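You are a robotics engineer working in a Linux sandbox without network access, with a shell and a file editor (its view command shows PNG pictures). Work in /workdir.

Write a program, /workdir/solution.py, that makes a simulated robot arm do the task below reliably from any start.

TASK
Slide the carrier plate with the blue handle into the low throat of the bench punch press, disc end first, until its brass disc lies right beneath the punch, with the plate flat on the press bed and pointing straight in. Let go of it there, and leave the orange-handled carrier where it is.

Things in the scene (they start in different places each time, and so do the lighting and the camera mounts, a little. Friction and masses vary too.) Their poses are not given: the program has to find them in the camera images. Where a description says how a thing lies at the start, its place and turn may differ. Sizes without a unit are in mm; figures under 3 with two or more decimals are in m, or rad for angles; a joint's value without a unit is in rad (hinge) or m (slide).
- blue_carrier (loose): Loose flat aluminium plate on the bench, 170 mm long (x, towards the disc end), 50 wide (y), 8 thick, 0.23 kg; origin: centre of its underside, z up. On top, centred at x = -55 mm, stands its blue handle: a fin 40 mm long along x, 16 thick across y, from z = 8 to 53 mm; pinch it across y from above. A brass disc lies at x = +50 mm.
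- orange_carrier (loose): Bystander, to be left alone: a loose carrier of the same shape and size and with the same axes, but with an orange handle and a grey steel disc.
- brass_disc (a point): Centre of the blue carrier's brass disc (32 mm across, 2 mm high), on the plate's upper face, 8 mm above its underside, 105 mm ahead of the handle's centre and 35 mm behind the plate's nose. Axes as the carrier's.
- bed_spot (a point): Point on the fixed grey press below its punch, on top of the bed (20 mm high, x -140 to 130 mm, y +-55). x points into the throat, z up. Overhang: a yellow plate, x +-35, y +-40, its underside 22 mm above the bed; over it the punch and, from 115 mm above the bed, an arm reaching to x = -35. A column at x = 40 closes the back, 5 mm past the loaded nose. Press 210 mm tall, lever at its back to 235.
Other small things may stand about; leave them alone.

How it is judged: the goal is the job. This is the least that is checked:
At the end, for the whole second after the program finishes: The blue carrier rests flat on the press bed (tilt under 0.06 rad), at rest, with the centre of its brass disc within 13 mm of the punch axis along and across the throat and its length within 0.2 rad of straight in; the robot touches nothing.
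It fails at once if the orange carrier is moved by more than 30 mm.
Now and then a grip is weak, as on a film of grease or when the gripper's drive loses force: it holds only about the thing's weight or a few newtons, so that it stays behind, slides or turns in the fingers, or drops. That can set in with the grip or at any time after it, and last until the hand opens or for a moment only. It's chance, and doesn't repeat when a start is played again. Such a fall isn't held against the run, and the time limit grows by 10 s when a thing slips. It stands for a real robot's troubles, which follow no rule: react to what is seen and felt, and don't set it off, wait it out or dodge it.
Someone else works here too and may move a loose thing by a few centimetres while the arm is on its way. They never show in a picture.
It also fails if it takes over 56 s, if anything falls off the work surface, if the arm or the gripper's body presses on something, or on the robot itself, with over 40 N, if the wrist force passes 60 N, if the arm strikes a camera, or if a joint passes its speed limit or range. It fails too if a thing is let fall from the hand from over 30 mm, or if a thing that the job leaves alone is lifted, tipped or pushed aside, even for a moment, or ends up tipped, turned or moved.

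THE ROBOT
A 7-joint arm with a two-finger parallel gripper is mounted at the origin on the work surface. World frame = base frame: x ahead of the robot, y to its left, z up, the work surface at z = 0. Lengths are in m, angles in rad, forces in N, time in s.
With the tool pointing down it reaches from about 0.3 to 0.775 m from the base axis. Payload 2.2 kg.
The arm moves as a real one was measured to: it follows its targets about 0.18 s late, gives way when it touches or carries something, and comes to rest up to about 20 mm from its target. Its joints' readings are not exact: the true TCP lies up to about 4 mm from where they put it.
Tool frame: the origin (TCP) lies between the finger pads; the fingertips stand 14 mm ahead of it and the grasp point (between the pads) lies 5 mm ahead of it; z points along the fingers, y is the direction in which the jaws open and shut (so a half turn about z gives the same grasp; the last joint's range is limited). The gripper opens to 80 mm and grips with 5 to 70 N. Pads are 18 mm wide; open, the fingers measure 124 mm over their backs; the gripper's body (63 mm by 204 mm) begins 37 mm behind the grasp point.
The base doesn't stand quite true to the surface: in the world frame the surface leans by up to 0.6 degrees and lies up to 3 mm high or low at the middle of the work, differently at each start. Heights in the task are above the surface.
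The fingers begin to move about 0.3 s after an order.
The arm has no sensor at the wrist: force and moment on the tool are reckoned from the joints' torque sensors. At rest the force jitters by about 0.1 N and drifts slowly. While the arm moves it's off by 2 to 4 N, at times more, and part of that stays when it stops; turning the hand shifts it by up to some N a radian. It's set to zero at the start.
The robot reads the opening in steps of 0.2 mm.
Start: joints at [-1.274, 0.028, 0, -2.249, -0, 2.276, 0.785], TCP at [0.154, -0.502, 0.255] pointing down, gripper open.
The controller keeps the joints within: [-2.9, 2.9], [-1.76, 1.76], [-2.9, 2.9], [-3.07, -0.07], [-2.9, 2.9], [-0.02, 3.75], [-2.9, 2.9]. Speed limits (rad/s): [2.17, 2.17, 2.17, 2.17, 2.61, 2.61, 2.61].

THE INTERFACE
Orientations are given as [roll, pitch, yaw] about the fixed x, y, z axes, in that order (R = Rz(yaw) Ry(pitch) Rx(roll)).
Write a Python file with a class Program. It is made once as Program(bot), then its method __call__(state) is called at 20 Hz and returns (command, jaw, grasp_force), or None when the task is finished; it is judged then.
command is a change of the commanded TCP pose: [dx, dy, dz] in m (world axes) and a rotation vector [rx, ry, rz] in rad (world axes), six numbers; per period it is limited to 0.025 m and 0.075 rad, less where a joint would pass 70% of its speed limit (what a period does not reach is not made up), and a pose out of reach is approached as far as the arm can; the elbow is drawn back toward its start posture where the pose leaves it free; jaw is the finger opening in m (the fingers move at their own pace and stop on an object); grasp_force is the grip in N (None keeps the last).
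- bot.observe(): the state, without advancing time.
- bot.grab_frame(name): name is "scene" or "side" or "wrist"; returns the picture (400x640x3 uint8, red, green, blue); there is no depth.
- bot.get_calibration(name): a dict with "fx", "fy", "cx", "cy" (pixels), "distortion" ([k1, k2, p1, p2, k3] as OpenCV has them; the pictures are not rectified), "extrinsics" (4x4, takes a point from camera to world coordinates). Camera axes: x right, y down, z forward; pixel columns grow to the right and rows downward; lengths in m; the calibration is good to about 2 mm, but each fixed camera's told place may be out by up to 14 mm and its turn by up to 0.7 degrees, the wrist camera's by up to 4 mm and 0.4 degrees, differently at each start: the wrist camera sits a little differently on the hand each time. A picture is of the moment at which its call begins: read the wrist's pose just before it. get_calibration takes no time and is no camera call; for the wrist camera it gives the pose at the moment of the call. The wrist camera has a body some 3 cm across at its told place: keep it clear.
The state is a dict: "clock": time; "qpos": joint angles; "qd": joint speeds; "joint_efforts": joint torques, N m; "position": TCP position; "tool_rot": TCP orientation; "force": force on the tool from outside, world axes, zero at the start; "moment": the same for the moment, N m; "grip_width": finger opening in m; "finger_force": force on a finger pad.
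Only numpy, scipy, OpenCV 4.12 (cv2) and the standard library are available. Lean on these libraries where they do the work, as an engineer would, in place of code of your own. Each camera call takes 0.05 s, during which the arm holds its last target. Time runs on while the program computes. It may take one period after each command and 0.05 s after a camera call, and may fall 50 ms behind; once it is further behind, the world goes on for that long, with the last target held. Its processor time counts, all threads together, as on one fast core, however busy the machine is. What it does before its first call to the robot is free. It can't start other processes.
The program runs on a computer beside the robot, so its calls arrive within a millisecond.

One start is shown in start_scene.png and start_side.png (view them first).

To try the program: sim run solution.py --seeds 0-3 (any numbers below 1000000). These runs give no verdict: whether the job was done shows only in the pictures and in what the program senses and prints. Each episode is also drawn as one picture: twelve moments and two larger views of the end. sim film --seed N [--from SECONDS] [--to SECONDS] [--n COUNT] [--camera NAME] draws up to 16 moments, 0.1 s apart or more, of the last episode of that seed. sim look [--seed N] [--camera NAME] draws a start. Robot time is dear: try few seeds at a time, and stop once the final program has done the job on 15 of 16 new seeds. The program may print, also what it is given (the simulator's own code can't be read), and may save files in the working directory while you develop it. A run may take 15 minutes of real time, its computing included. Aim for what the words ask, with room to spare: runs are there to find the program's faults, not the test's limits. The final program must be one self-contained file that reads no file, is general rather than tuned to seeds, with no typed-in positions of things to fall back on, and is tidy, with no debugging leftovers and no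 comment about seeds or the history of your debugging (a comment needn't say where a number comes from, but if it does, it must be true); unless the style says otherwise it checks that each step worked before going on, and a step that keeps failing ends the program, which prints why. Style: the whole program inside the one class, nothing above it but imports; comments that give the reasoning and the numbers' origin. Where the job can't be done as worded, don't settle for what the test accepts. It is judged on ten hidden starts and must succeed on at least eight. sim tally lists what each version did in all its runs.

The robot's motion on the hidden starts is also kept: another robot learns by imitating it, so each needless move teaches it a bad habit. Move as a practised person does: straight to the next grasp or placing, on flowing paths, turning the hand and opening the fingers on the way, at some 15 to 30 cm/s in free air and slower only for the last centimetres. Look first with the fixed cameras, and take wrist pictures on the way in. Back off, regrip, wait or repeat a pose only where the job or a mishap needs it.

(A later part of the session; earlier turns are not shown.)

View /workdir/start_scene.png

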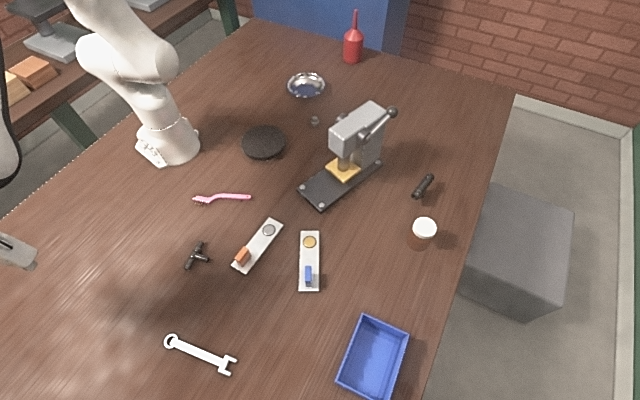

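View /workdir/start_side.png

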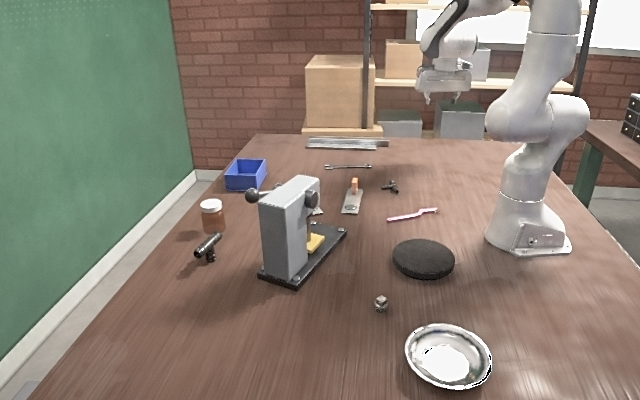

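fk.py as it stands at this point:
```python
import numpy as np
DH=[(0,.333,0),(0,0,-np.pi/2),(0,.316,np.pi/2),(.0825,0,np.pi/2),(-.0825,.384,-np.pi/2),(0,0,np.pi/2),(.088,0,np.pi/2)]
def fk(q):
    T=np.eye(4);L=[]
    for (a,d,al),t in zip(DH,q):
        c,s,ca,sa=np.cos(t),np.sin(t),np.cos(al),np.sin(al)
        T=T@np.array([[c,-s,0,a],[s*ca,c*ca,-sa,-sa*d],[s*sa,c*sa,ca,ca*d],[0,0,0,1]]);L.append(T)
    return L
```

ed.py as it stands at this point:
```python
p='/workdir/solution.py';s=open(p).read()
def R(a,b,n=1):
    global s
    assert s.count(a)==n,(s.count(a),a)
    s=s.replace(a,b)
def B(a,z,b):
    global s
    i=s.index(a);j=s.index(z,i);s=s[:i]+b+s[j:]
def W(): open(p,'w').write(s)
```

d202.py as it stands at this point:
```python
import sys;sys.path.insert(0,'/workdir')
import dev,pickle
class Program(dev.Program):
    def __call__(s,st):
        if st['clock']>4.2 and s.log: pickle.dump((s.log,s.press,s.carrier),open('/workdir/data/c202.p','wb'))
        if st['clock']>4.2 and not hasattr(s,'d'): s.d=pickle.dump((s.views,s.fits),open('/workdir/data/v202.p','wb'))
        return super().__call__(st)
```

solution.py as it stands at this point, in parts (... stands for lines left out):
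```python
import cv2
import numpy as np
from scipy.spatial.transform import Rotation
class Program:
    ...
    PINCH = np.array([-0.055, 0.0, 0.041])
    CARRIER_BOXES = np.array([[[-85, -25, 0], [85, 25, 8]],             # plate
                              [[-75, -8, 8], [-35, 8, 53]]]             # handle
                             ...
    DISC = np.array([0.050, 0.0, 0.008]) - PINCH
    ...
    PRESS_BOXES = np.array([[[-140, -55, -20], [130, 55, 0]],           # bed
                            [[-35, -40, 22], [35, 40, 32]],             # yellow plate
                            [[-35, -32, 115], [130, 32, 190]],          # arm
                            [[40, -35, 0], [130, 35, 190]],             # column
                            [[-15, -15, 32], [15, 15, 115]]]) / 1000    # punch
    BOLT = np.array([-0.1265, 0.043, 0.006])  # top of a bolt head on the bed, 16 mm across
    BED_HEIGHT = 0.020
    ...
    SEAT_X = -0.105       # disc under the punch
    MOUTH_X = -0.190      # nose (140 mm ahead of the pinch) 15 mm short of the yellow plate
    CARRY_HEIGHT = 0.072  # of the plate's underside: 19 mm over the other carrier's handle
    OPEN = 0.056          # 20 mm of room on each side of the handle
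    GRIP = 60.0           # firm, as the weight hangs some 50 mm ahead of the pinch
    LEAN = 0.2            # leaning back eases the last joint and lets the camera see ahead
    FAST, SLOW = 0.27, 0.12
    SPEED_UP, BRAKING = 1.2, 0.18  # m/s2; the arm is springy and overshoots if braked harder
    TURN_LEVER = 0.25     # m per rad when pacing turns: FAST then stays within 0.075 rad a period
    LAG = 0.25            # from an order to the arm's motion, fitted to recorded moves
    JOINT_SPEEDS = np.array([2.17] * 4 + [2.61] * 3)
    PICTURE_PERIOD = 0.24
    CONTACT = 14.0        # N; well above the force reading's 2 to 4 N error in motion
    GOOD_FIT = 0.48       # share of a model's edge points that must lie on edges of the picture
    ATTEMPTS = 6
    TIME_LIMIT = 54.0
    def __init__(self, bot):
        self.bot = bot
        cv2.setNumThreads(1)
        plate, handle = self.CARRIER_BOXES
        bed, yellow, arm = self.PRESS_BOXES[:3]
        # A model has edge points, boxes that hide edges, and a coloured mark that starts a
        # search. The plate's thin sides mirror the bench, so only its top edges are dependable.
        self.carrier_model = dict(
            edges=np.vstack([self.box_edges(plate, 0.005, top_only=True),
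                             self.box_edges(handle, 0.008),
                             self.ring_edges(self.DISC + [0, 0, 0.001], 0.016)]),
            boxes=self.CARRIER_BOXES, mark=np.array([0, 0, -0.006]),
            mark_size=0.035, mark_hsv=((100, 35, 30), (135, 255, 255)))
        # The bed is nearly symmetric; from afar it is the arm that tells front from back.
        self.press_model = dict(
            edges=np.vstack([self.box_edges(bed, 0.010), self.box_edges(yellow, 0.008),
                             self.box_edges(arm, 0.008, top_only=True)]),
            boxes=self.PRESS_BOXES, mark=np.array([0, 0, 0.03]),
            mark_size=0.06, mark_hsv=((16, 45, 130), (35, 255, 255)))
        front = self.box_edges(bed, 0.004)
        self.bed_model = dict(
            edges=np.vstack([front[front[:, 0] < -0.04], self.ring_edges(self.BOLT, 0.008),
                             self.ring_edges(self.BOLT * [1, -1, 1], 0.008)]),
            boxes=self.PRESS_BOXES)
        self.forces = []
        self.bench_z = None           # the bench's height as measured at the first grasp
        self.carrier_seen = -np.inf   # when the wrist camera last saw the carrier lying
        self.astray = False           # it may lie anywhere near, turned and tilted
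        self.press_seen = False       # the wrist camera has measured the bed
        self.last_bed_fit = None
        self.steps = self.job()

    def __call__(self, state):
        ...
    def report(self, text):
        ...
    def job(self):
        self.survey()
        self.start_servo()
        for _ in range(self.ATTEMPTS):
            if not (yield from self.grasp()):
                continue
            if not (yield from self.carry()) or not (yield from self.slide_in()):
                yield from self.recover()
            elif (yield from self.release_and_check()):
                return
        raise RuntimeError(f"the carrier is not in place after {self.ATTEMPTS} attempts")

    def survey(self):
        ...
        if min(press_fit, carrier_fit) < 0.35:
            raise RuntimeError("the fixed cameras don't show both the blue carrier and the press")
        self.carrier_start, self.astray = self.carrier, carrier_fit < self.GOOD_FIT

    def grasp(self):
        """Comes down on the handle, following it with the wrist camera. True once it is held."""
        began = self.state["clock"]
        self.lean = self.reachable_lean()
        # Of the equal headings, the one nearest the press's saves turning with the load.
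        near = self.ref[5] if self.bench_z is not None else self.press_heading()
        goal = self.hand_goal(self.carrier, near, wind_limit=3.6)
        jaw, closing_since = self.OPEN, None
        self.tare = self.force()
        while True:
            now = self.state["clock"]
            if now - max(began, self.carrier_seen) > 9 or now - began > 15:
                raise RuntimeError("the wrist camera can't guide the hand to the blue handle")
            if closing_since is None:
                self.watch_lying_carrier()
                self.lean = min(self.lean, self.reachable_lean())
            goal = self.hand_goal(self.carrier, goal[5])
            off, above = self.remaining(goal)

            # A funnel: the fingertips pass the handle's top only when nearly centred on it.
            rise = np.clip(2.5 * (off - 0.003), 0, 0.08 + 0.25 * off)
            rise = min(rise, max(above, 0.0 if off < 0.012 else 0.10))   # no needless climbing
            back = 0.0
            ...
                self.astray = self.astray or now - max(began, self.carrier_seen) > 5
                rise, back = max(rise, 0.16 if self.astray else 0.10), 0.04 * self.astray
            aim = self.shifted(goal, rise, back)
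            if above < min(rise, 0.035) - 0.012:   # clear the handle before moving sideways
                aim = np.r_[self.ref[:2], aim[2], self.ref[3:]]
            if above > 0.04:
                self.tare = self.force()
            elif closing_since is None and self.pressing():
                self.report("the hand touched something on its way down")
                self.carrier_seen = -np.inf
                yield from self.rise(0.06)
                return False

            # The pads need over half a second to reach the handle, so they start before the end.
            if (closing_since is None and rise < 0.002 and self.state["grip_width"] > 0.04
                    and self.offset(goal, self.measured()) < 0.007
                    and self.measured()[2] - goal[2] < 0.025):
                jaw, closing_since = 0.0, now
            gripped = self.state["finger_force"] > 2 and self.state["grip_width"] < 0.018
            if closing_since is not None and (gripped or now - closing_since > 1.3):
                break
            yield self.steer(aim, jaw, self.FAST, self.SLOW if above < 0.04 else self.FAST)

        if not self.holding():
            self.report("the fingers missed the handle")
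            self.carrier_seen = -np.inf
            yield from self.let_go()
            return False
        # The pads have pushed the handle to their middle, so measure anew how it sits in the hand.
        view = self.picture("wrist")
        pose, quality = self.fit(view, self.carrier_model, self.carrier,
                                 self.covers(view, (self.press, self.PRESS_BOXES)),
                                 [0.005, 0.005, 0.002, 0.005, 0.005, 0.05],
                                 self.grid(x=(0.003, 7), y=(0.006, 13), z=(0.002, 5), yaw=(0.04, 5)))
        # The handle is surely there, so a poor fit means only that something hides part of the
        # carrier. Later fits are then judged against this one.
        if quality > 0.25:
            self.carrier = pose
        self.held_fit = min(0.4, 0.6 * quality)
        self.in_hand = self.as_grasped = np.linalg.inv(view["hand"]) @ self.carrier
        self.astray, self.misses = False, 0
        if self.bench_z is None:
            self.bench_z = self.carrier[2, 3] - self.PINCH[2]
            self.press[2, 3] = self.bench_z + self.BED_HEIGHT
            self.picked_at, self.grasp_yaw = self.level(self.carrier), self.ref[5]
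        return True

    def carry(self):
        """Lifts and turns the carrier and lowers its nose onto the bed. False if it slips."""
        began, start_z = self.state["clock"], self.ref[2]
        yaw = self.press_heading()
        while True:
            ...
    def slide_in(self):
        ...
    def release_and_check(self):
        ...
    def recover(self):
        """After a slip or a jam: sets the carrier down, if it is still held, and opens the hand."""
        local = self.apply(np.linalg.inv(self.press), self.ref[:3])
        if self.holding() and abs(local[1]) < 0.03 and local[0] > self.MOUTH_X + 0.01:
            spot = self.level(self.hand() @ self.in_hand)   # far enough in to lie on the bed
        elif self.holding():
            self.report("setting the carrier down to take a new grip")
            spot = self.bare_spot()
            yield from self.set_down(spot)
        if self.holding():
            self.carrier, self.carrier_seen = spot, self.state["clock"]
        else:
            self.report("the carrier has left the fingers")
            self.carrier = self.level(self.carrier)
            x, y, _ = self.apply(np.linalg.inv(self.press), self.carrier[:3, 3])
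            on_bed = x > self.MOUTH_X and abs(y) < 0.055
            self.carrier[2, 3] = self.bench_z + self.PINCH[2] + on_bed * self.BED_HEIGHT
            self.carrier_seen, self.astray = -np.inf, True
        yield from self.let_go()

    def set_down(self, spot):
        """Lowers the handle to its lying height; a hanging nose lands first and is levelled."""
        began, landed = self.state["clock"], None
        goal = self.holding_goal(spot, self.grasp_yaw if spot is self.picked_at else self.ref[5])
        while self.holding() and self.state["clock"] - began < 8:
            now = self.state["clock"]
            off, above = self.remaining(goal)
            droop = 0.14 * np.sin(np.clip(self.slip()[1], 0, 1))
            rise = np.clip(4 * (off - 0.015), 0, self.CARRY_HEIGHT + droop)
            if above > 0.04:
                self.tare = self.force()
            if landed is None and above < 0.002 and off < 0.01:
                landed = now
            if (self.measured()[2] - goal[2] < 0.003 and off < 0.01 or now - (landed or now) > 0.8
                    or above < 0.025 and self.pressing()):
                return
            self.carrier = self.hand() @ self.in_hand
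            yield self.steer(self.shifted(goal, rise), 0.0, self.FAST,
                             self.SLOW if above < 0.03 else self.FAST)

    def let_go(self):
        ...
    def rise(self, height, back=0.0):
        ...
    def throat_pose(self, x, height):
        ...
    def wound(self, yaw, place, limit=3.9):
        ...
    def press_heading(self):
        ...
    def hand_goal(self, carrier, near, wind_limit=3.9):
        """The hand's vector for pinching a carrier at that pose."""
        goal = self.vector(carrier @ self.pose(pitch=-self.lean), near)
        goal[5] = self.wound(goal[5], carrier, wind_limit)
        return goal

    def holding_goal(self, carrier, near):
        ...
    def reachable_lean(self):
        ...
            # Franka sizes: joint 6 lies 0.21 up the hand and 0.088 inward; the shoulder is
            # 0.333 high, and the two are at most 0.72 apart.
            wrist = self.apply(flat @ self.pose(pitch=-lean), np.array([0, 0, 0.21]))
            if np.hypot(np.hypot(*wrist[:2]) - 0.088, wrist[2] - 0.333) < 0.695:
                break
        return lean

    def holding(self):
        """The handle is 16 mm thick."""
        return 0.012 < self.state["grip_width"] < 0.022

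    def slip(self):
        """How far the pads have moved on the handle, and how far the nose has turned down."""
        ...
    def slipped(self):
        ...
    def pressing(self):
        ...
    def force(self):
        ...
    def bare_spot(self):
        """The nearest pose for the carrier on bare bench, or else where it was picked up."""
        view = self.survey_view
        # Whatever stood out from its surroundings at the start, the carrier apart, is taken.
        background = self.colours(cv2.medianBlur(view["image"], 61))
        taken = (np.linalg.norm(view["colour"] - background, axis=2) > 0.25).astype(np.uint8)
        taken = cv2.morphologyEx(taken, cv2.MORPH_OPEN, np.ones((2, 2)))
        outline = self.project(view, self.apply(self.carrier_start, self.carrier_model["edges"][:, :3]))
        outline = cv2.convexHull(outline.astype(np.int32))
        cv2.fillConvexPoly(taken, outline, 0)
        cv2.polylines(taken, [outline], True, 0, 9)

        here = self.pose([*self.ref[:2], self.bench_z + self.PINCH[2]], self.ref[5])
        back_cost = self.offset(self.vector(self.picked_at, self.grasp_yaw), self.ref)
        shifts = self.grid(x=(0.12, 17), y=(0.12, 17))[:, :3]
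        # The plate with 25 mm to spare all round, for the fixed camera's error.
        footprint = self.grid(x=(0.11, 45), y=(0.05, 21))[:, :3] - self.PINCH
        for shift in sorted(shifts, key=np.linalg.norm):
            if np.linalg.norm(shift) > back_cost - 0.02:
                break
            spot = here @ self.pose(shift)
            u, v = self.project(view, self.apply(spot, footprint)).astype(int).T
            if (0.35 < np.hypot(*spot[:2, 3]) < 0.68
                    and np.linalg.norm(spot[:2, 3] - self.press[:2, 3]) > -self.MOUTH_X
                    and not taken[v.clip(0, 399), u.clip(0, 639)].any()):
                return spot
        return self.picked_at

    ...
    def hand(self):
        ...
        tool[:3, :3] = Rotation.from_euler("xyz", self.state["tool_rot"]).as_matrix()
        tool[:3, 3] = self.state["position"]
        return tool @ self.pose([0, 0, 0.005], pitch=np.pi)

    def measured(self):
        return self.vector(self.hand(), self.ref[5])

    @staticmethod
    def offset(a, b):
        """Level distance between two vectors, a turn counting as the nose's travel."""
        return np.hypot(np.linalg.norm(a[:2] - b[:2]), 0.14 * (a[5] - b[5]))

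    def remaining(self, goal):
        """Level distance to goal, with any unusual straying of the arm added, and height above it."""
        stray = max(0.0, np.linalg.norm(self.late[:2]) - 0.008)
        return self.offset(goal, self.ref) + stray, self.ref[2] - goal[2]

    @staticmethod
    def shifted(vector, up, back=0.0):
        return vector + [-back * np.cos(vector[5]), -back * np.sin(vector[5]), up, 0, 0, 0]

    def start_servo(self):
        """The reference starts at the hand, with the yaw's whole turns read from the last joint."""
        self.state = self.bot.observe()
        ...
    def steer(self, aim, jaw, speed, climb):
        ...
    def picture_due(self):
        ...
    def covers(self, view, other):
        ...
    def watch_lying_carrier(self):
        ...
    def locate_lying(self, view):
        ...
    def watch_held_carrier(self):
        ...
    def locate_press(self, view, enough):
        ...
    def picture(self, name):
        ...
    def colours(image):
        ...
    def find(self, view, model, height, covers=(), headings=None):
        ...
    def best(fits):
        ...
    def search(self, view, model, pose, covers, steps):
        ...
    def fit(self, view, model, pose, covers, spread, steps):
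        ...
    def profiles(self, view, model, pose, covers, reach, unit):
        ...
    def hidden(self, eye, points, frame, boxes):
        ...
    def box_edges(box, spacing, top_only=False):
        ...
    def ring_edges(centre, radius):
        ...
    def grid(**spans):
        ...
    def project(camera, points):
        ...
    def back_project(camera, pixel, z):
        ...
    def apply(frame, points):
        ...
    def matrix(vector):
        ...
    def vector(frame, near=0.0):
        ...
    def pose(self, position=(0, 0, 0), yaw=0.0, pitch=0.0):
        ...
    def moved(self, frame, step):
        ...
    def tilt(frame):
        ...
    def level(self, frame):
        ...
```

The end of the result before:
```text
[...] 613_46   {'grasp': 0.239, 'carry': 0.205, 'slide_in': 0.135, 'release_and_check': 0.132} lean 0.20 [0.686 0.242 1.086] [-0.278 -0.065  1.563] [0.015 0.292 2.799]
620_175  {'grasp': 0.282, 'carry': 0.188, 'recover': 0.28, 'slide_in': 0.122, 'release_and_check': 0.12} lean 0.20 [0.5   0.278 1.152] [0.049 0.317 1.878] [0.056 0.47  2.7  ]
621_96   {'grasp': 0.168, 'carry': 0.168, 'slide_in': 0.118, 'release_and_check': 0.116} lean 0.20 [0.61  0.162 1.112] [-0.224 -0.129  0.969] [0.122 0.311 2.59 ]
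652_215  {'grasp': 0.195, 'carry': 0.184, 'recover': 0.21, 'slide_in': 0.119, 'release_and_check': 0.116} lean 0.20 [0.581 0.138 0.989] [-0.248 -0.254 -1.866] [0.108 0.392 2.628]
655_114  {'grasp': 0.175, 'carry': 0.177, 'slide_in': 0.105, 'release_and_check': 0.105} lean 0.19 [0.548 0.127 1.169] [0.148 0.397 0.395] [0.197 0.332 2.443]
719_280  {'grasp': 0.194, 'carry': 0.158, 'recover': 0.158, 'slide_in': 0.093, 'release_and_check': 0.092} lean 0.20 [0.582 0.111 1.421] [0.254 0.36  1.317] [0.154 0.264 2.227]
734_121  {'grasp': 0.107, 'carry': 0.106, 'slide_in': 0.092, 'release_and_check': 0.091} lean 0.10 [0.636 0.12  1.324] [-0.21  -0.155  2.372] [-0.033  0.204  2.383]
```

```bash
cd /workdir && cat > t21.py <<'E'
import pickle,glob,numpy as np,solution,cv2
from fk import fk
np.set_printoptions(precision=3,suppress=True,linewidth=200)
s=solution.Program(None);O=[]
LEV=np.array([[40,-75,150],[130,-32,215]])/1000
for i in (0,3,5):
  d=pickle.load(open(f'data/start{i}.pkl','rb'));row=[]
  for cam in ('scene','side'):
    c,im=d[cam];v=dict(c,image=im,colour=s.colours(im))
    if cam=='scene': P,q=s.find(v,s.press_model,.02)
    else: P,q=s.fit(v,s.press_model,P,(),[.02,.02,.01,.001,.001,.2],s.grid(x=(.03,21),y=(.03,21),z=(.015,7)))
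    u=s.project(v,s.apply(P,np.array([.03,0,.1]))).astype(int);w=90 if cam=='scene' else 120
    k=600/(2*w);o=cv2.warpAffine(im[...,::-1],np.array([[k,0,-k*(u[0]-w)],[0,k,-k*(u[1]-w)]]),(600,600),flags=cv2.INTER_CUBIC)
    for B,col in ((s.PRESS_BOXES[2],(0,0,255)),(LEV,(0,255,0))):
      for p in s.project(v,s.apply(P,s.box_edges(B,.005)[:,:3])): cv2.circle(o,tuple((k*(p-u+w)).astype(int).tolist()),1,col,-1)
    row.append(o)
  O.append(np.vstack(row))
cv2.imwrite('m.png',np.hstack(O))
E=[]
for f in sorted(glob.glob('data/r_*.pkl'))+['c']:
    log=pickle.load(open('data/c202.p' if f=='c' else f,'rb'))[0]
    st,ph,aim,ref,m,b,j=[l for l in log if l[1]=='grasp'][-1];L=fk(st['qpos']);H=s.matrix(m);z=H[:3,2];A=s.apply(H,np.array([0,0,.21]));rad=np.r_[A[:2]/np.hypot(*A[:2]),0]
    r=[np.hypot(*A[:2]),np.arcsin(-L[4][2,2])]
    for e in (.9,1.05,1.2,np.interp(r[0],[.35,.75],[1.5,.7])):
        f_=-np.cos(e)*rad+[0,0,np.sin(e)];sd=np.cross(f_,z);sd/=np.linalg.norm(sd);u=np.cross(z,sd)
        r.append(np.linalg.norm(A+.088*u+.08*sd-s.apply(L[4],np.array([0,.08,0]))))
    E.append(r)
print(np.array(sorted(E)))
E
python3 t21.py
```

View /workdir/m.png

```text
[[0.349 1.384 0.052 0.042 0.019 0.186]
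 [0.365 1.478 0.019 0.014 0.001 0.226]
 [0.42  1.346 0.014 0.002 0.023 0.091]
 [0.433 1.33  0.052 0.04  0.015 0.043]
 [0.434 1.327 0.008 0.004 0.026 0.065]
 [0.454 1.278 0.012 0.003 0.011 0.025]
 [0.48  1.208 0.018 0.001 0.023 0.031]
 [0.486 1.222 0.025 0.016 0.001 0.003]
 [0.487 1.173 0.035 0.008 0.033 0.041]
 [0.499 1.177 0.015 0.003 0.014 0.015]
 [0.529 1.143 0.004 0.012 0.035 0.025]
 [0.533 1.16  0.008 0.019 0.039 0.029]
 [0.535 1.149 0.008 0.014 0.022 0.018]
 [0.538 1.146 0.006 0.015 0.028 0.021]
 [0.541 1.143 0.004 0.01  0.018 0.013]
 [0.554 1.12  0.018 0.006 0.013 0.002]
 [0.565 1.112 0.009 0.02  0.037 0.022]
 [0.591 1.029 0.011 0.009 0.007 0.01 ]
 [0.597 1.03  0.005 0.017 0.032 0.013]
 [0.602 0.987 0.012 0.001 0.015 0.006]
 [0.61  1.009 0.01  0.001 0.014 0.005]
 [0.617 1.    0.006 0.013 0.024 0.009]
 [0.633 0.957 0.012 0.015 0.02  0.012]
 [0.634 0.942 0.012 0.012 0.012 0.012]
 [0.649 0.924 0.015 0.018 0.022 0.015]
 [0.662 0.889 0.014 0.017 0.022 0.014]
 [0.67  0.89  0.018 0.026 0.037 0.016]
 [0.769 0.596 0.002 0.001 0.005 0.005]]
```

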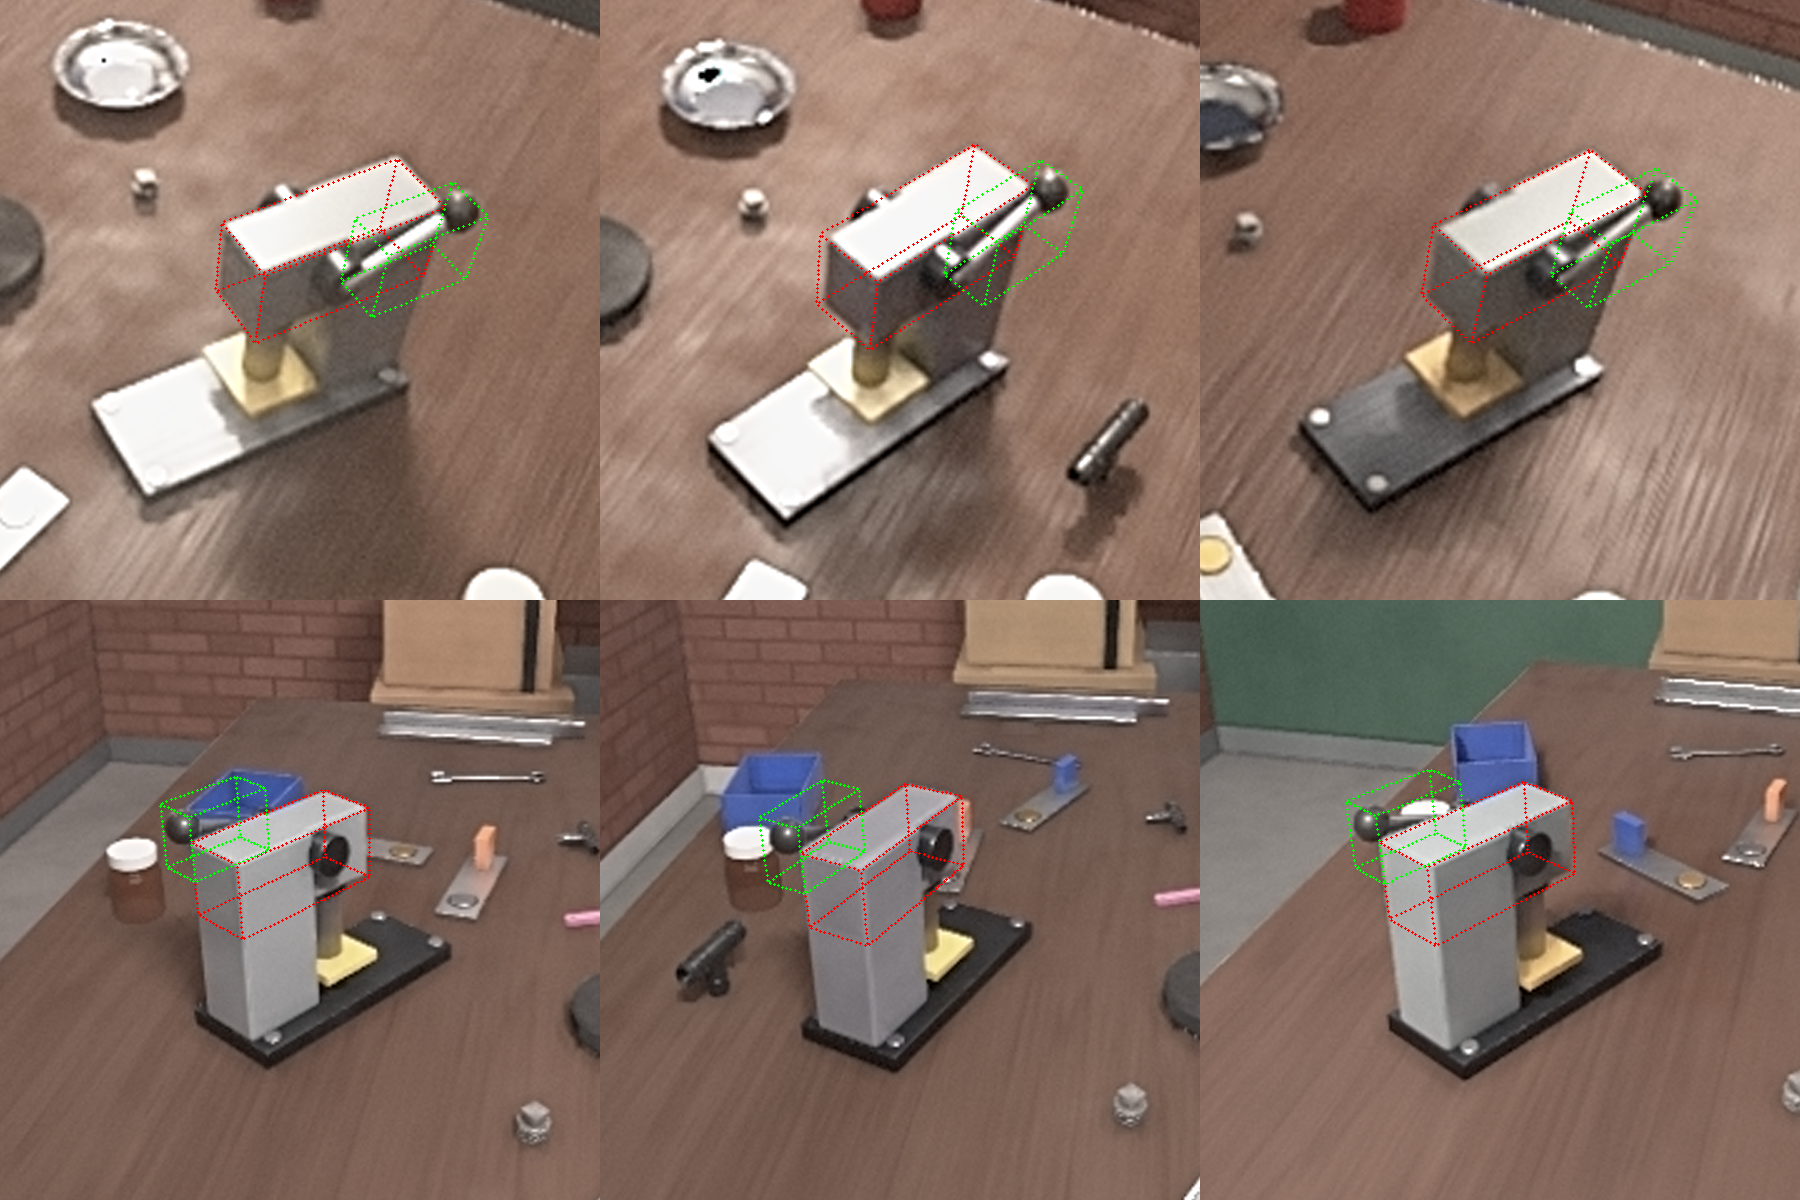

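```bash
cd /workdir && cp solution.py v200.py && cat > e5.py <<'E'
from ed import *
R("""    BOLT = np""","""    LEVER_BOXES = np.array([[[-5, -58, 130], [45, 58, 180]],            # hub
                            [[45, -75, 150], [135, -32, 215]]]) / 1000  # lever
    BOLT = np""")
R("""        self.forces = []
""","""        self.body_points = self.box_edges(np.array([[-0.032, -0.102, 0.037], [0.032, 0.102, 0.105]]),
                                          0.02)[:, :3]
        self.room = 0.015             # wanted between the robot and the press
        self.forces = []
""")
R("""        self.lean = self.reachable_lean()
        # Of""","""        self.lean, self.roll = self.reachable_lean(), 0.0
        # Of""")
R("""                self.lean = min(self.lean, self.reachable_lean())
""","""                self.choose_slant()
""")
R("""            elif closing_since is None and self.pressing():
                self.report("the hand touched something on its way down")
                self.carrier_seen = -np.inf
""","""            # A touch above the wrist hardly shows as force, but the arm stops following.
            if closing_since is None and above < 0.04 and (self.pressing() or self.late[2] < -0.016):
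                self.report("the robot touched something on its way down")
                self.carrier_seen, self.room = -np.inf, self.room + 0.01
""")
R("""        pose, quality = self.fit(view, self.carrier_model, self.carrier,
                                 self.covers(view, (self.press, self.PRESS_BOXES)),
                                 [0.005, 0.005, 0.002, 0.005, 0.005, 0.05],
                                 self.grid(x=(0.003, 7), y=(0.006, 13), z=(0.002, 5), yaw=(0.04, 5)))
""","""        self.carrier = self.rolled(self.carrier, self.roll)
        pose, quality = self.fit(view, self.carrier_model, self.carrier,
                                 self.covers(view, (self.press, self.PRESS_BOXES)),
                                 [0.005, 0.005, 0.002, 0.005, 0.005, 0.05],
                                 self.grid(x=(0.003, 7), y=(0.008, 17), z=(0.004, 9), yaw=(0.04, 5)))
""")
R("""            self.bench_z = self.carrier[2, 3] - self.PINCH[2]
""","""            # Rolled, the plate stands on an edge, 25 mm from its middle.
            self.bench_z = self.carrier[2, 3] - self.PINCH[2] * np.cos(self.roll) - 0.025 * abs(self.roll)
""")
R("""            self.picked_at, self.grasp_yaw = self.level(self.carrier), self.ref[5]
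""","""            self.picked_at, self.grasp_yaw = self.rolled(self.level(self.carrier), self.roll), self.ref[5]
""")
R("self.carrier, self.carrier_seen = spot, self.state","self.carrier, self.carrier_seen = self.level(spot), self.state")
R("""        goal = self.vector(carrier @ self.pose(pitch=-self.lean), near)
""","""        goal = self.vector(self.rolled(carrier, self.roll) @ self.pose(pitch=-self.lean), near)
""")
R("""    def holding(self):""","""    def choose_slant(self):
        \"\"\"Keeps the hand's lean and roll, unless the robot would then come too near the press.

        Beside the press the arm's wrist may hang over it. Rolling the hand away lifts the wrist
        and takes it aside; the closing pads then tip the plate onto an edge until it is lifted.
        \"\"\"
        self.lean = min(self.lean, self.reachable_lean())

        def room(lean, roll):
            return self.clearance(self.rolled(self.carrier, roll) @ self.pose(pitch=-lean))

        # Some slack on the choice once made, or the hand would rock with every new picture.
        if room(self.lean, self.roll) < self.room - 0.005:
            options = [(lean, roll) for lean in (self.lean, min(self.lean, self.LEAN / 4))
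                       for roll in np.linspace(-0.3, 0.3, 13)]
            self.lean, self.roll = min(options, key=lambda option: (
                max(0.0, self.room - room(*option)), abs(option[1]) - option[0] / 2))

    def clearance(self, hand):
        \"\"\"Room between the press's upper parts and the gripper's body, camera and arm's wrist.\"\"\"
        # The wrist's housing is a capsule on joint 6's axis, 0.088 from the hand's and square to
        # the forearm, which slopes up toward the base at about 1 rad. Its radius is from a touch.
        up, top = hand[:3, 2], self.apply(hand, np.array([0, 0, 0.21]))
        axis = np.cross([*-top[:2] / np.hypot(*top[:2]), np.tan(1.0)], up)
        axis /= np.linalg.norm(axis)
        housing = top + 0.088 * np.cross(up, axis) + np.outer([0, 0.04, 0.08], axis)
        spheres = [(housing, 0.055), (top - np.outer([0, 0.04, 0.08], up), 0.05),
                   (self.apply(hand, np.array([[-0.073, -0.023, 0.083]])), 0.02),
                   (self.apply(hand, self.body_points), 0.0)]
        # Widened by 15 mm, as only the fixed camera may have seen the press.
        boxes = np.vstack([self.PRESS_BOXES[2:], self.LEVER_BOXES]) + np.outer([-1, 1], [0.015, 0.015, 0])
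        gaps = []
        for centres, radius in spheres:
            local = self.apply(np.linalg.inv(self.press), centres)[:, None]
            outside = np.maximum(boxes[:, 0] - local, local - boxes[:, 1]).clip(min=0)
            gaps.append(np.linalg.norm(outside, axis=2).min() - radius)
        return min(gaps)

    def holding(self):""")
R("""                    and not taken[v.clip(0, 399), u.clip(0, 639)].any()):""","""                    and not taken[v.clip(0, 399), u.clip(0, 639)].any()
                    and self.clearance(spot @ self.pose(pitch=-self.lean)) > self.room):""")
R("""    @staticmethod
    def tilt(frame):""","""    def rolled(self, frame, roll):
        return self.moved(frame, [0, 0, 0, roll, 0, 0])

    @staticmethod
    def tilt(frame):""")
W()
E
python3 e5.py; awk 'length>110' solution.py
cat > t22.py <<'E'
import pickle,glob,numpy as np,solution,time
np.set_printoptions(precision=3,suppress=True,linewidth=200)
s=solution.Program(None)
def go(P,C):
    s.press,s.carrier=P,C;s.lean,s.roll=s.reachable_lean(),0.;r=lambda:s.clearance(s.rolled(C,s.roll)@s.pose(pitch=-s.lean));a=r();s.choose_slant();return np.array([a,s.lean,s.roll,r()])
log,P,C=pickle.load(open('data/c202.p','rb'));t=time.time();print(go(P,C),time.time()-t)
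def late(log):
    t=np.array([l[0]['clock'] for l in log]);z=np.array([l[3][2] for l in log]);return [(round(l[0]['clock'],2),round(1000*(np.interp(l[0]['clock']-.25,t,z)-l[4][2]))) for l in log if l[1]=='grasp' and l[3][2]<.085 and l[6]>0]
print(late(log))
Z=[];CC=[]
for f in sorted(glob.glob('data/r_*.pkl')):
    log,views,fits=pickle.load(open(f,'rb'));P=s.level([x for x in fits if x[1]=='bed'][-1][4]);C=s.best([x[4:6] for x in fits if x[0]==0 and x[1]=='car'])[0]
    a=go(P,C);b=go(P,P@s.pose([-.105,0,.041]));Z.append(P);CC.append(s.apply(C,np.array([.055,0,0]))[:2])
    print(f[7:-4].ljust(8),a,'seat',b,min(late(log),key=lambda x:x[1]))
print(np.min(CC,0),np.max(CC,0))
rng=np.random.default_rng(0);R=[]
while len(R)<3000:
    P=s.pose([rng.uniform(.44,.69),rng.uniform(.1,.33),.02],rng.uniform(1,1.7));C=s.pose([rng.uniform(.33,.7),rng.uniform(-.35,-.01),.041],rng.uniform(0,6.3))@s.pose([-.055,0,0])
    L=s.apply(np.linalg.inv(P)@C,s.box_edges(s.CARRIER_BOXES[0],.01)[:,:3])
    if ((L[:,0]>-.17)&(abs(L[:,1])<.085)).any(): continue
    R.append(np.r_[go(P,C),s.vector(np.linalg.inv(P)@C)[[0,1,5]]])
R=np.array(R);print((R[:,0]<.01).mean(),(R[:,3]<.01).mean(),(R[:,3]<=0).mean());print(R[R[:,0]<.01][:45])
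E
python3 t22.py
```

```text
[-0.025  0.05  -0.3   -0.012] 0.008506059646606445
[(3.58, -1), (3.62, -1), (3.67, -1), (3.77, 0), (3.83, 1), (3.88, 2), (3.92, 2)]
325_349  [0.415 0.2   0.    0.415] seat [0.031 0.2   0.    0.031] (1.93, -3)
354_144  [0.237 0.2   0.    0.237] seat [0.031 0.2   0.    0.031] (2.87, -26)
398_222  [0.207 0.2   0.    0.207] seat [0.025 0.2   0.    0.025] (8.18, -7)
409_45   [0.208 0.2   0.    0.208] seat [0.026 0.2   0.    0.026] (4.85, -4)
423_149  [0.266 0.2   0.    0.266] seat [0.031 0.2   0.    0.031] (2.57, -4)
428_178  [0.205 0.2   0.    0.205] seat [0.03 0.2  0.   0.03] (2.95, -2)
443_88   [0.227 0.2   0.    0.227] seat [0.031 0.2   0.    0.031] (4.19, -2)
473_360  [0.342 0.2   0.    0.342] seat [0.031 0.2   0.    0.031] (8.24, -8)
489_187  [0.321 0.2   0.    0.321] seat [0.031 0.2   0.    0.031] (3.09, -6)
490_187  [0.328 0.2   0.    0.328] seat [0.031 0.2   0.    0.031] (5.41, -8)
491_191  [0.256 0.2   0.    0.256] seat [0.031 0.2   0.    0.031] (2.89, -2)
500_265  [0.175 0.2   0.    0.175] seat [0.031 0.2   0.    0.031] (2.52, -2)
506_196  [0.248 0.2   0.    0.248] seat [0.031 0.2   0.    0.031] (2.63, -5)
542_161  [0.106 0.2   0.    0.106] seat [0.028 0.2   0.    0.028] (3.45, -6)
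557_246  [0.224 0.2   0.    0.224] seat [0.023 0.2   0.    0.023] (2.7, -3)
566_169  [0.274 0.2   0.    0.274] seat [0.025 0.2   0.    0.025] (2.73, -2)
571_83   [0.048 0.2   0.    0.048] seat [0.029 0.2   0.    0.029] (3.08, -3)
583_283  [0.404 0.2   0.    0.404] seat [0.031 0.2   0.    0.031] (9.07, -7)
587_81   [0.139 0.2   0.    0.139] seat [0.031 0.2   0.    0.031] (8.0, -12)
591_35   [0.092 0.2   0.    0.092] seat [0.025 0.2   0.    0.025] (3.62, -1)
613_46   [0.138 0.2   0.    0.138] seat [0.031 0.2   0.    0.031] (3.11, -2)
620_175  [0.225 0.2   0.    0.225] seat [0.031 0.2   0.    0.031] (3.67, -1)
621_96   [0.082 0.2   0.    0.082] seat [0.031 0.2   0.    0.031] (3.12, -2)
652_215  [0.139 0.1   0.    0.139] seat [0.031 0.2   0.    0.031] (9.12, -3)
655_114  [0.08 0.2  0.   0.08] seat [0.031 0.2   0.    0.031] (2.95, 0)
719_280  [0.185 0.025 0.    0.185] seat [0.024 0.2   0.    0.024] (7.53, -9)
734_121  [0.041 0.1   0.    0.041] seat [0.027 0.2   0.    0.027] (3.53, 0)
[ 0.363 -0.31 ] [ 0.688 -0.014]
0.005666666666666667 0.0006666666666666666 0.0006666666666666666
[[-0.027  0.05  -0.3   -0.004 -0.094 -0.132 -3.1  ]
 [ 0.008  0.2    0.1    0.018 -0.126 -0.153 -0.434]
 [-0.001  0.2   -0.1    0.016 -0.125 -0.165  2.582]
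 [ 0.01   0.2    0.05   0.015 -0.143 -0.182 -2.757]
 [ 0.006  0.05  -0.05   0.019 -0.197 -0.118  2.598]
 [ 0.009  0.05   0.     0.019 -0.205 -0.138 -1.559]
 [-0.003  0.05   0.     0.029 -0.139 -0.229 -1.583]
 [-0.022  0.05  -0.25   0.015 -0.116 -0.124  2.941]
 [ 0.004  0.2    0.1    0.018 -0.12  -0.193 -2.559]
 [ 0.009  0.05   0.     0.016 -0.154 -0.116 -3.138]
 [ 0.003  0.2   -0.1    0.024 -0.167 -0.139  2.206]
 [ 0.002  0.2    0.1    0.017 -0.147 -0.152 -0.767]
 [-0.01   0.2   -0.3    0.018 -0.114 -0.13   2.9  ]
 [-0.038  0.05  -0.3   -0.    -0.025 -0.164  2.896]
 [-0.023  0.05  -0.25   0.01  -0.081 -0.16  -2.859]
 [ 0.003  0.2   -0.15   0.02  -0.168 -0.143  2.686]
 [-0.019  0.05  -0.3    0.016 -0.071 -0.157  2.734]]
```

```bash
cd /workdir && cat > t23.py <<'E'
import pickle,glob,numpy as np,solution,time,re
np.set_printoptions(precision=3,suppress=True,linewidth=200)
src=open('solution.py').read().replace('return min(gaps)','return np.array(gaps)').replace('[0.015, 0.015, 0])','[0.0, 0.0, 0])');ns={};exec(src,ns);s=ns['Program'](None)
log,P,C=pickle.load(open('data/c202.p','rb'));s.press=P
views,fits=pickle.load(open('data/v202.p','rb'))
for v in views[-4:]:
    v=dict(v,colour=s.colours(v['image']));Q,q=s.fit(v,s.bed_model,P,s.covers(v,(C,s.CARRIER_BOXES)),[.02,.02,.003,.01,.01,.04],s.grid(x=(0.032, 31), y=(0.025, 21), yaw=(0.1, 5)));print(s.vector(Q),q)
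print(s.vector(P))
for dx in (0,.01):
 for l in (.2,.05,0,-.1,-.2,-.3):
  print(dx,l,*[(s.clearance(s.rolled(C@s.pose([dx,0,0]),r)@s.pose(pitch=-l))*1000).round() for r in (0,-.1,-.2,-.3,-.4)])
def st(log):
    t=np.array([l[0]['clock'] for l in log]);z=np.array([l[3][2] for l in log])
    return [(round(l[0]['clock'],2),round(1000*(np.interp(l[0]['clock']-.25,t,z)-l[4][2]))) for p,l in zip(log,log[1:]) if l[1]=='grasp' and l[3][2]-l[2][2]<.02 and l[3][2]<.085 and abs(p[4][2]-l[4][2])<.001]
print(st(log))
print([min(st(pickle.load(open(f,'rb'))[0]),key=lambda x:x[1]) for f in sorted(glob.glob('data/r_*.pkl'))])
E
python3 t23.py
```

```text
[ 0.474  0.128  0.012 -0.002 -0.001  1.48 ] 0.7732822
[ 0.474  0.129  0.013 -0.009  0.     1.48 ] 0.793847
[ 0.472  0.132  0.014 -0.001  0.001  1.491] 0.7573402
[ 0.472  0.132  0.014  0.003 -0.001  1.486] 0.7791143
[0.471 0.121 0.016 0.    0.    1.506]
0 0.2 [-25.  29.  39.   1.] [-17.  43.  43.   0.] [-14.  55.  48.  10.] [-17.  65.  53.  15.] [-10.  76.  60.  24.]
0 0.05 [-17.  46.  32.  12.] [-6. 56. 38. 12.] [-1. 66. 44. 16.] [ 2. 76. 52. 21.] [12. 86. 60. 25.]
0 0 [-14.  52.  30.  17.] [-1. 60. 36. 17.] [ 4. 70. 44. 19.] [ 9. 80. 52. 24.] [20. 90. 60. 27.]
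0 -0.1 [-4. 62. 28. 27.] [10. 70. 36. 26.] [16. 79. 44. 26.] [25. 88. 53. 29.] [37. 97. 62. 30.]
0 -0.2 [ 6. 70. 30. 37.] [20. 80. 38. 33.] [32. 88. 47. 33.] [42. 96. 56. 32.] [ 54. 105.  66.  34.]
0 -0.3 [19. 78. 34. 43.] [33. 87. 42. 40.] [48. 97. 51. 38.] [ 61. 105.  60.  37.] [ 73. 113.  70.  39.]
0.01 0.2 [-26.  35.  40.   7.] [-17.  49.  43.   9.] [-6. 60. 48. 14.] [-10.  70.  54.  20.] [-4. 81. 60. 28.]
0.01 0.05 [-17.  53.  33.  22.] [-6. 63. 39. 22.] [ 7. 72. 45. 25.] [ 9. 82. 53. 29.] [19. 92. 61. 32.]
0.01 0 [-14.  59.  32.  27.] [-1. 68. 38. 27.] [12. 77. 45. 28.] [16. 86. 53. 32.] [27. 96. 62. 34.]
0.01 -0.1 [-3. 68. 32. 37.] [12. 78. 39. 36.] [24. 86. 47. 35.] [32. 95. 56. 37.] [ 44. 103.  64.  38.]
0.01 -0.2 [11. 76. 35. 46.] [25. 86. 43. 43.] [38. 95. 51. 43.] [ 50. 103.  60.  41.] [ 62. 112.  69.  43.]
0.01 -0.3 [25. 85. 41. 53.] [39. 94. 48. 50.] [ 53. 103.  56.  47.] [ 66. 112.  65.  46.] [ 79. 120.  74.  48.]
[(4.08, -7), (4.12, -11), (4.17, -15), (4.22, -18), (4.28, -21), (4.33, -23), (4.38, -24), (4.42, -24), (4.47, -25)]
[(2.73, -1), (4.42, -1), (6.03, -2), (5.7, 1), (3.57, 0), (3.85, 0), (5.14, 1), (3.04, -2), (3.79, -3), (6.21, 1), (3.69, -1), (3.42, -1), (3.43, -2), (4.15, -2), (3.65, -2), (6.58, -4), (3.88, -1), (3.62, -2), (8.8, -4), (4.47, 0), (3.96, -1), (8.57, -3), (3.98, -1), (3.75, -1), (3.75, -1), (8.38, -2), (4.28, -1)]
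```

```bash
cd /workdir && cp v200.py solution.py && cat > e6.py <<'E'
from ed import *
R("""    BOLT = np""","""    LEVER_BOXES = np.array([[[-5, -58, 130], [45, 58, 180]],            # hub
                            [[45, -75, 150], [135, -32, 215]]]) / 1000  # lever
    GRIPPER_BOX = np.array([[-32, -102, 37], [32, 102, 105]]) / 1000    # its body, in the hand's frame
    BOLT = np""")
R("""        self.forces = []
""","""        self.gripper_points = self.box_edges(self.GRIPPER_BOX, 0.02)[:, :3]
        self.room = 0.015             # wanted between the robot and the press
        self.forces = []
""")
R("""            if not (yield from self.carry()) or not (yield from self.slide_in()):
                yield from self.recover()
""","""            # A hand that leans forward would meet the press's arm, so that grip only moves it clear.
            if self.lean < 0 or not (yield from self.carry()) or not (yield from self.slide_in()):
                yield from self.recover()
""")
R("""        jaw, closing_since = self.OPEN, None
""","""        jaw, closing_since, last_z = self.OPEN, None, np.inf
""")
R("""                self.lean = min(self.lean, self.reachable_lean())
""","""                self.lean = self.clear_lean()
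""")
R("""            elif closing_since is None and self.pressing():
                self.report("the hand touched something on its way down")
                self.carrier_seen = -np.inf
""","""            # A touch above the wrist doesn't show as force, but the arm stops short of its orders.
            stalled = self.late[2] < -0.010 and abs(self.measured()[2] - last_z) < 0.001
            last_z = self.measured()[2]
            if above < 0.04 and (stalled or closing_since is None and self.pressing()):
                self.report("the robot touched something on its way down")
                self.carrier_seen, self.room = -np.inf, self.room + 0.01
""")
R("""                    and self.measured()[2] - goal[2] < 0.025):""","""                    and self.measured()[2] - goal[2] < 0.025 and abs(self.ref[4] - goal[4]) < 0.05):""")
R("""After a slip or a jam: sets the carrier down, if it is still held, and opens the hand.""","""Ends a grip that won't do: sets the carrier down, if still held, and opens the hand.""")
R("""            self.carrier = self.hand() @ self.in_hand
            yield self.steer(self.shifted(goal, rise), 0.0, self.FAST,
                             self.SLOW if above < 0.03 else self.FAST)
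""","""            aim = self.shifted(goal, rise)
            if above < min(rise - 0.02, 0.035):   # up before sideways
                aim = np.r_[self.ref[:2], aim[2], self.ref[3:]]
            self.carrier = self.hand() @ self.in_hand
            yield self.steer(aim, 0.0, self.FAST, self.SLOW if rise < above < 0.03 else self.FAST)
""")
R("""    def holding(self):""","""    def clear_lean(self):
        \"\"\"The present lean, or less, even forward, if the robot would come too near the press.\"\"\"
        leans = np.arange(round(min(self.lean, self.reachable_lean()) * 40), -17, -1) / 40
        for lean in leans:
            if self.clearance(self.carrier, lean) > self.room:
                return lean
        return max(leans, key=lambda lean: self.clearance(self.carrier, lean))

    def clearance(self, carrier, lean):
        \"\"\"Room between the press's upper parts and a robot that pinches a carrier at that pose.\"\"\"
        hand = carrier @ self.pose(pitch=-lean)
        # Beside the press the arm's wrist can hang over it. Its housing is a capsule on joint 6's
        # axis, square to the forearm, which slopes up toward the base at about 1 rad. The
        # capsule's radius was measured from a touch.
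        up, top = hand[:3, 2], self.apply(hand, np.array([0, 0, 0.21]))
        axis = np.cross([*-top[:2] / np.hypot(*top[:2]), np.tan(1.0)], up)
        axis /= np.linalg.norm(axis)
        spheres = [(top + 0.088 * np.cross(up, axis) + np.outer([0, 0.04, 0.08], axis), 0.055),
                   (top - np.outer([0, 0.04, 0.08], up), 0.05),                   # last link
                   (self.apply(hand, np.array([[-0.073, -0.023, 0.083]])), 0.02),  # camera
                   (self.apply(hand, self.gripper_points), 0.0)]
        # Widened by 15 mm, as only a fixed camera may have seen the press so far.
        boxes = np.vstack([self.PRESS_BOXES[2:], self.LEVER_BOXES]) + np.outer([-1, 1], [0.015, 0.015, 0])
        gaps = []
        for centres, radius in spheres:
            local = self.apply(np.linalg.inv(self.press), centres)[:, None]
            outside = np.maximum(boxes[:, 0] - local, local - boxes[:, 1]).clip(min=0)
            gaps.append(np.linalg.norm(outside, axis=2).min() - radius)
        return min(gaps)

    def holding(self):""")
R("""        back_cost = self.offset(self.vector(self.picked_at, self.grasp_yaw), self.ref)
""","""        back_cost = self.offset(self.vector(self.picked_at, self.grasp_yaw), self.ref)
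        if self.clearance(self.picked_at, min(self.lean, self.LEAN / 2)) < 0.01 or self.lean < 0:
            back_cost = np.inf   # too near the press for the usual grip
""".replace("min(self.lean, self.LEAN / 2)) < 0.01","self.lean) < self.room"))
R("""                    and not taken[v.clip(0, 399), u.clip(0, 639)].any()):""","""                    and not taken[v.clip(0, 399), u.clip(0, 639)].any()
                    and self.clearance(spot, self.LEAN) > self.room + 0.01):""")
W()
E
python3 e6.py; awk 'length>110' solution.py
cat > t22.py <<'E'
import pickle,glob,numpy as np,solution,time
np.set_printoptions(precision=3,suppress=True,linewidth=200)
s=solution.Program(None)
def go(P,C):
    s.press,s.carrier=P,C;s.lean=s.reachable_lean();a=s.clearance(C,s.lean);s.lean=s.clear_lean();return np.array([a,s.lean,s.clearance(C,s.lean)])
log,P,C=pickle.load(open('data/c202.p','rb'));t=time.time();print(go(P,C),time.time()-t)
v=pickle.load(open('data/v202.p','rb'))[0][0];s.survey_view=dict(v,colour=s.colours(v['image']));s.carrier_start=s.find(s.survey_view,s.carrier_model,.041)[0];s.picked_at=C;s.ref=s.vector(C);s.grasp_yaw=s.ref[5];s.bench_z=C[2,3]-.041
t=time.time();print(s.vector(np.linalg.inv(C)@s.bare_spot()),time.time()-t)
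rng=np.random.default_rng(0);R=[]
while len(R)<6000:
    P=s.pose([rng.uniform(.44,.69),rng.uniform(.1,.33),.02],rng.uniform(1,1.7));C=s.pose([rng.uniform(.33,.7),rng.uniform(-.35,-.01),.041],rng.uniform(0,6.3))@s.pose([-.055,0,0])
    L=s.apply(np.linalg.inv(P)@C,s.box_edges(s.CARRIER_BOXES[0],.01)[:,:3])
    if ((L[:,0]>-.17)&(abs(L[:,1])<.085)).any(): continue
    R.append(np.r_[go(P,C),s.vector(np.linalg.inv(P)@C)[[0,1,5]]])
R=np.array(R);print((R[:,0]<.015).mean(),(R[:,1]<0).mean(),(R[:,1]<.1).mean(),(R[:,2]<=0.015).mean());print(R[R[:,0]<.015][:50])
E
python3 t22.py
```

```text
[-0.025 -0.375  0.016] 0.0057697296142578125
[0. 0. 0. 0. 0. 0.] 0.05885124206542969
0.007833333333333333 0.0055 0.030333333333333334 0.001
[[-0.027 -0.325  0.018 -0.094 -0.132 -3.1  ]
 [ 0.008  0.2    0.008 -0.126 -0.153 -0.434]
 [-0.001 -0.4    0.013 -0.125 -0.165  2.582]
 [ 0.01   0.     0.016 -0.143 -0.182 -2.757]
 [ 0.006  0.025  0.016 -0.197 -0.118  2.598]
 [ 0.009  0.1    0.016 -0.205 -0.138 -1.559]
 [ 0.015 -0.175  0.016 -0.183 -0.154  2.261]
 [-0.003  0.1    0.019 -0.139 -0.229 -1.583]
 [-0.022 -0.325  0.017 -0.116 -0.124  2.941]
 [ 0.004 -0.05   0.018 -0.12  -0.193 -2.559]
 [ 0.009  0.075  0.015 -0.154 -0.116 -3.138]
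 [ 0.003 -0.35   0.017 -0.167 -0.139  2.206]
 [ 0.002 -0.4    0.013 -0.147 -0.152 -0.767]
 [-0.01  -0.375  0.016 -0.114 -0.13   2.9  ]
 [-0.038 -0.4   -0.015 -0.025 -0.164  2.896]
 [-0.023 -0.25   0.015 -0.081 -0.16  -2.859]
 [ 0.011  0.125  0.016 -0.144 -0.214  3.123]
 [ 0.011  0.05   0.015 -0.167 -0.184 -2.6  ]
 [ 0.003 -0.075  0.016 -0.168 -0.143  2.686]
 [-0.019 -0.4   -0.001 -0.071 -0.157  2.734]
 [ 0.006  0.     0.017 -0.202 -0.109 -2.622]
 [-0.027 -0.275  0.018 -0.081 -0.139 -2.717]
 [ 0.009  0.075  0.017 -0.16  -0.192 -2.975]
 [ 0.012  0.15   0.015 -0.113 -0.242 -1.366]
 [ 0.    -0.2    0.015 -0.097  0.135 -2.947]
 [-0.004  0.05   0.017 -0.181 -0.181 -3.084]
 [-0.002 -0.025  0.016 -0.131 -0.196 -2.638]
 [ 0.009 -0.175  0.016 -0.136 -0.183  2.739]
 [-0.014 -0.375  0.017 -0.102 -0.156  2.888]
 [-0.001 -0.025  0.016 -0.097 -0.213 -2.94 ]
 [ 0.001 -0.175  0.017 -0.113  0.131 -2.822]
 [ 0.006 -0.15   0.015 -0.135 -0.188  2.707]
 [ 0.007 -0.275  0.017  0.007 -0.261  2.859]
 [-0.032 -0.225  0.019 -0.121 -0.128 -2.54 ]
 [-0.005 -0.4    0.014 -0.11  -0.16   2.787]
 [-0.038 -0.25   0.017 -0.085 -0.132 -2.519]
 [-0.02  -0.2    0.016 -0.114 -0.164 -3.037]
 [-0.026 -0.1    0.016 -0.115 -0.188 -1.144]
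 [-0.017 -0.25   0.016 -0.106 -0.16   3.005]
 [-0.038 -0.25   0.015 -0.053 -0.183 -1.76 ]
 [ 0.002  0.05   0.018 -0.12  -0.221  3.1  ]
 [ 0.008  0.05   0.016 -0.213 -0.092 -2.829]
 [ 0.011 -0.4    0.015 -0.174 -0.134  2.169]
 [ 0.008 -0.05   0.016 -0.127 -0.191 -1.164]
 [-0.034 -0.05   0.017 -0.13  -0.181 -2.634]
 [-0.001 -0.15   0.016 -0.162 -0.159  2.695]
 [-0.009 -0.1    0.017 -0.183 -0.118  3.045]]
```

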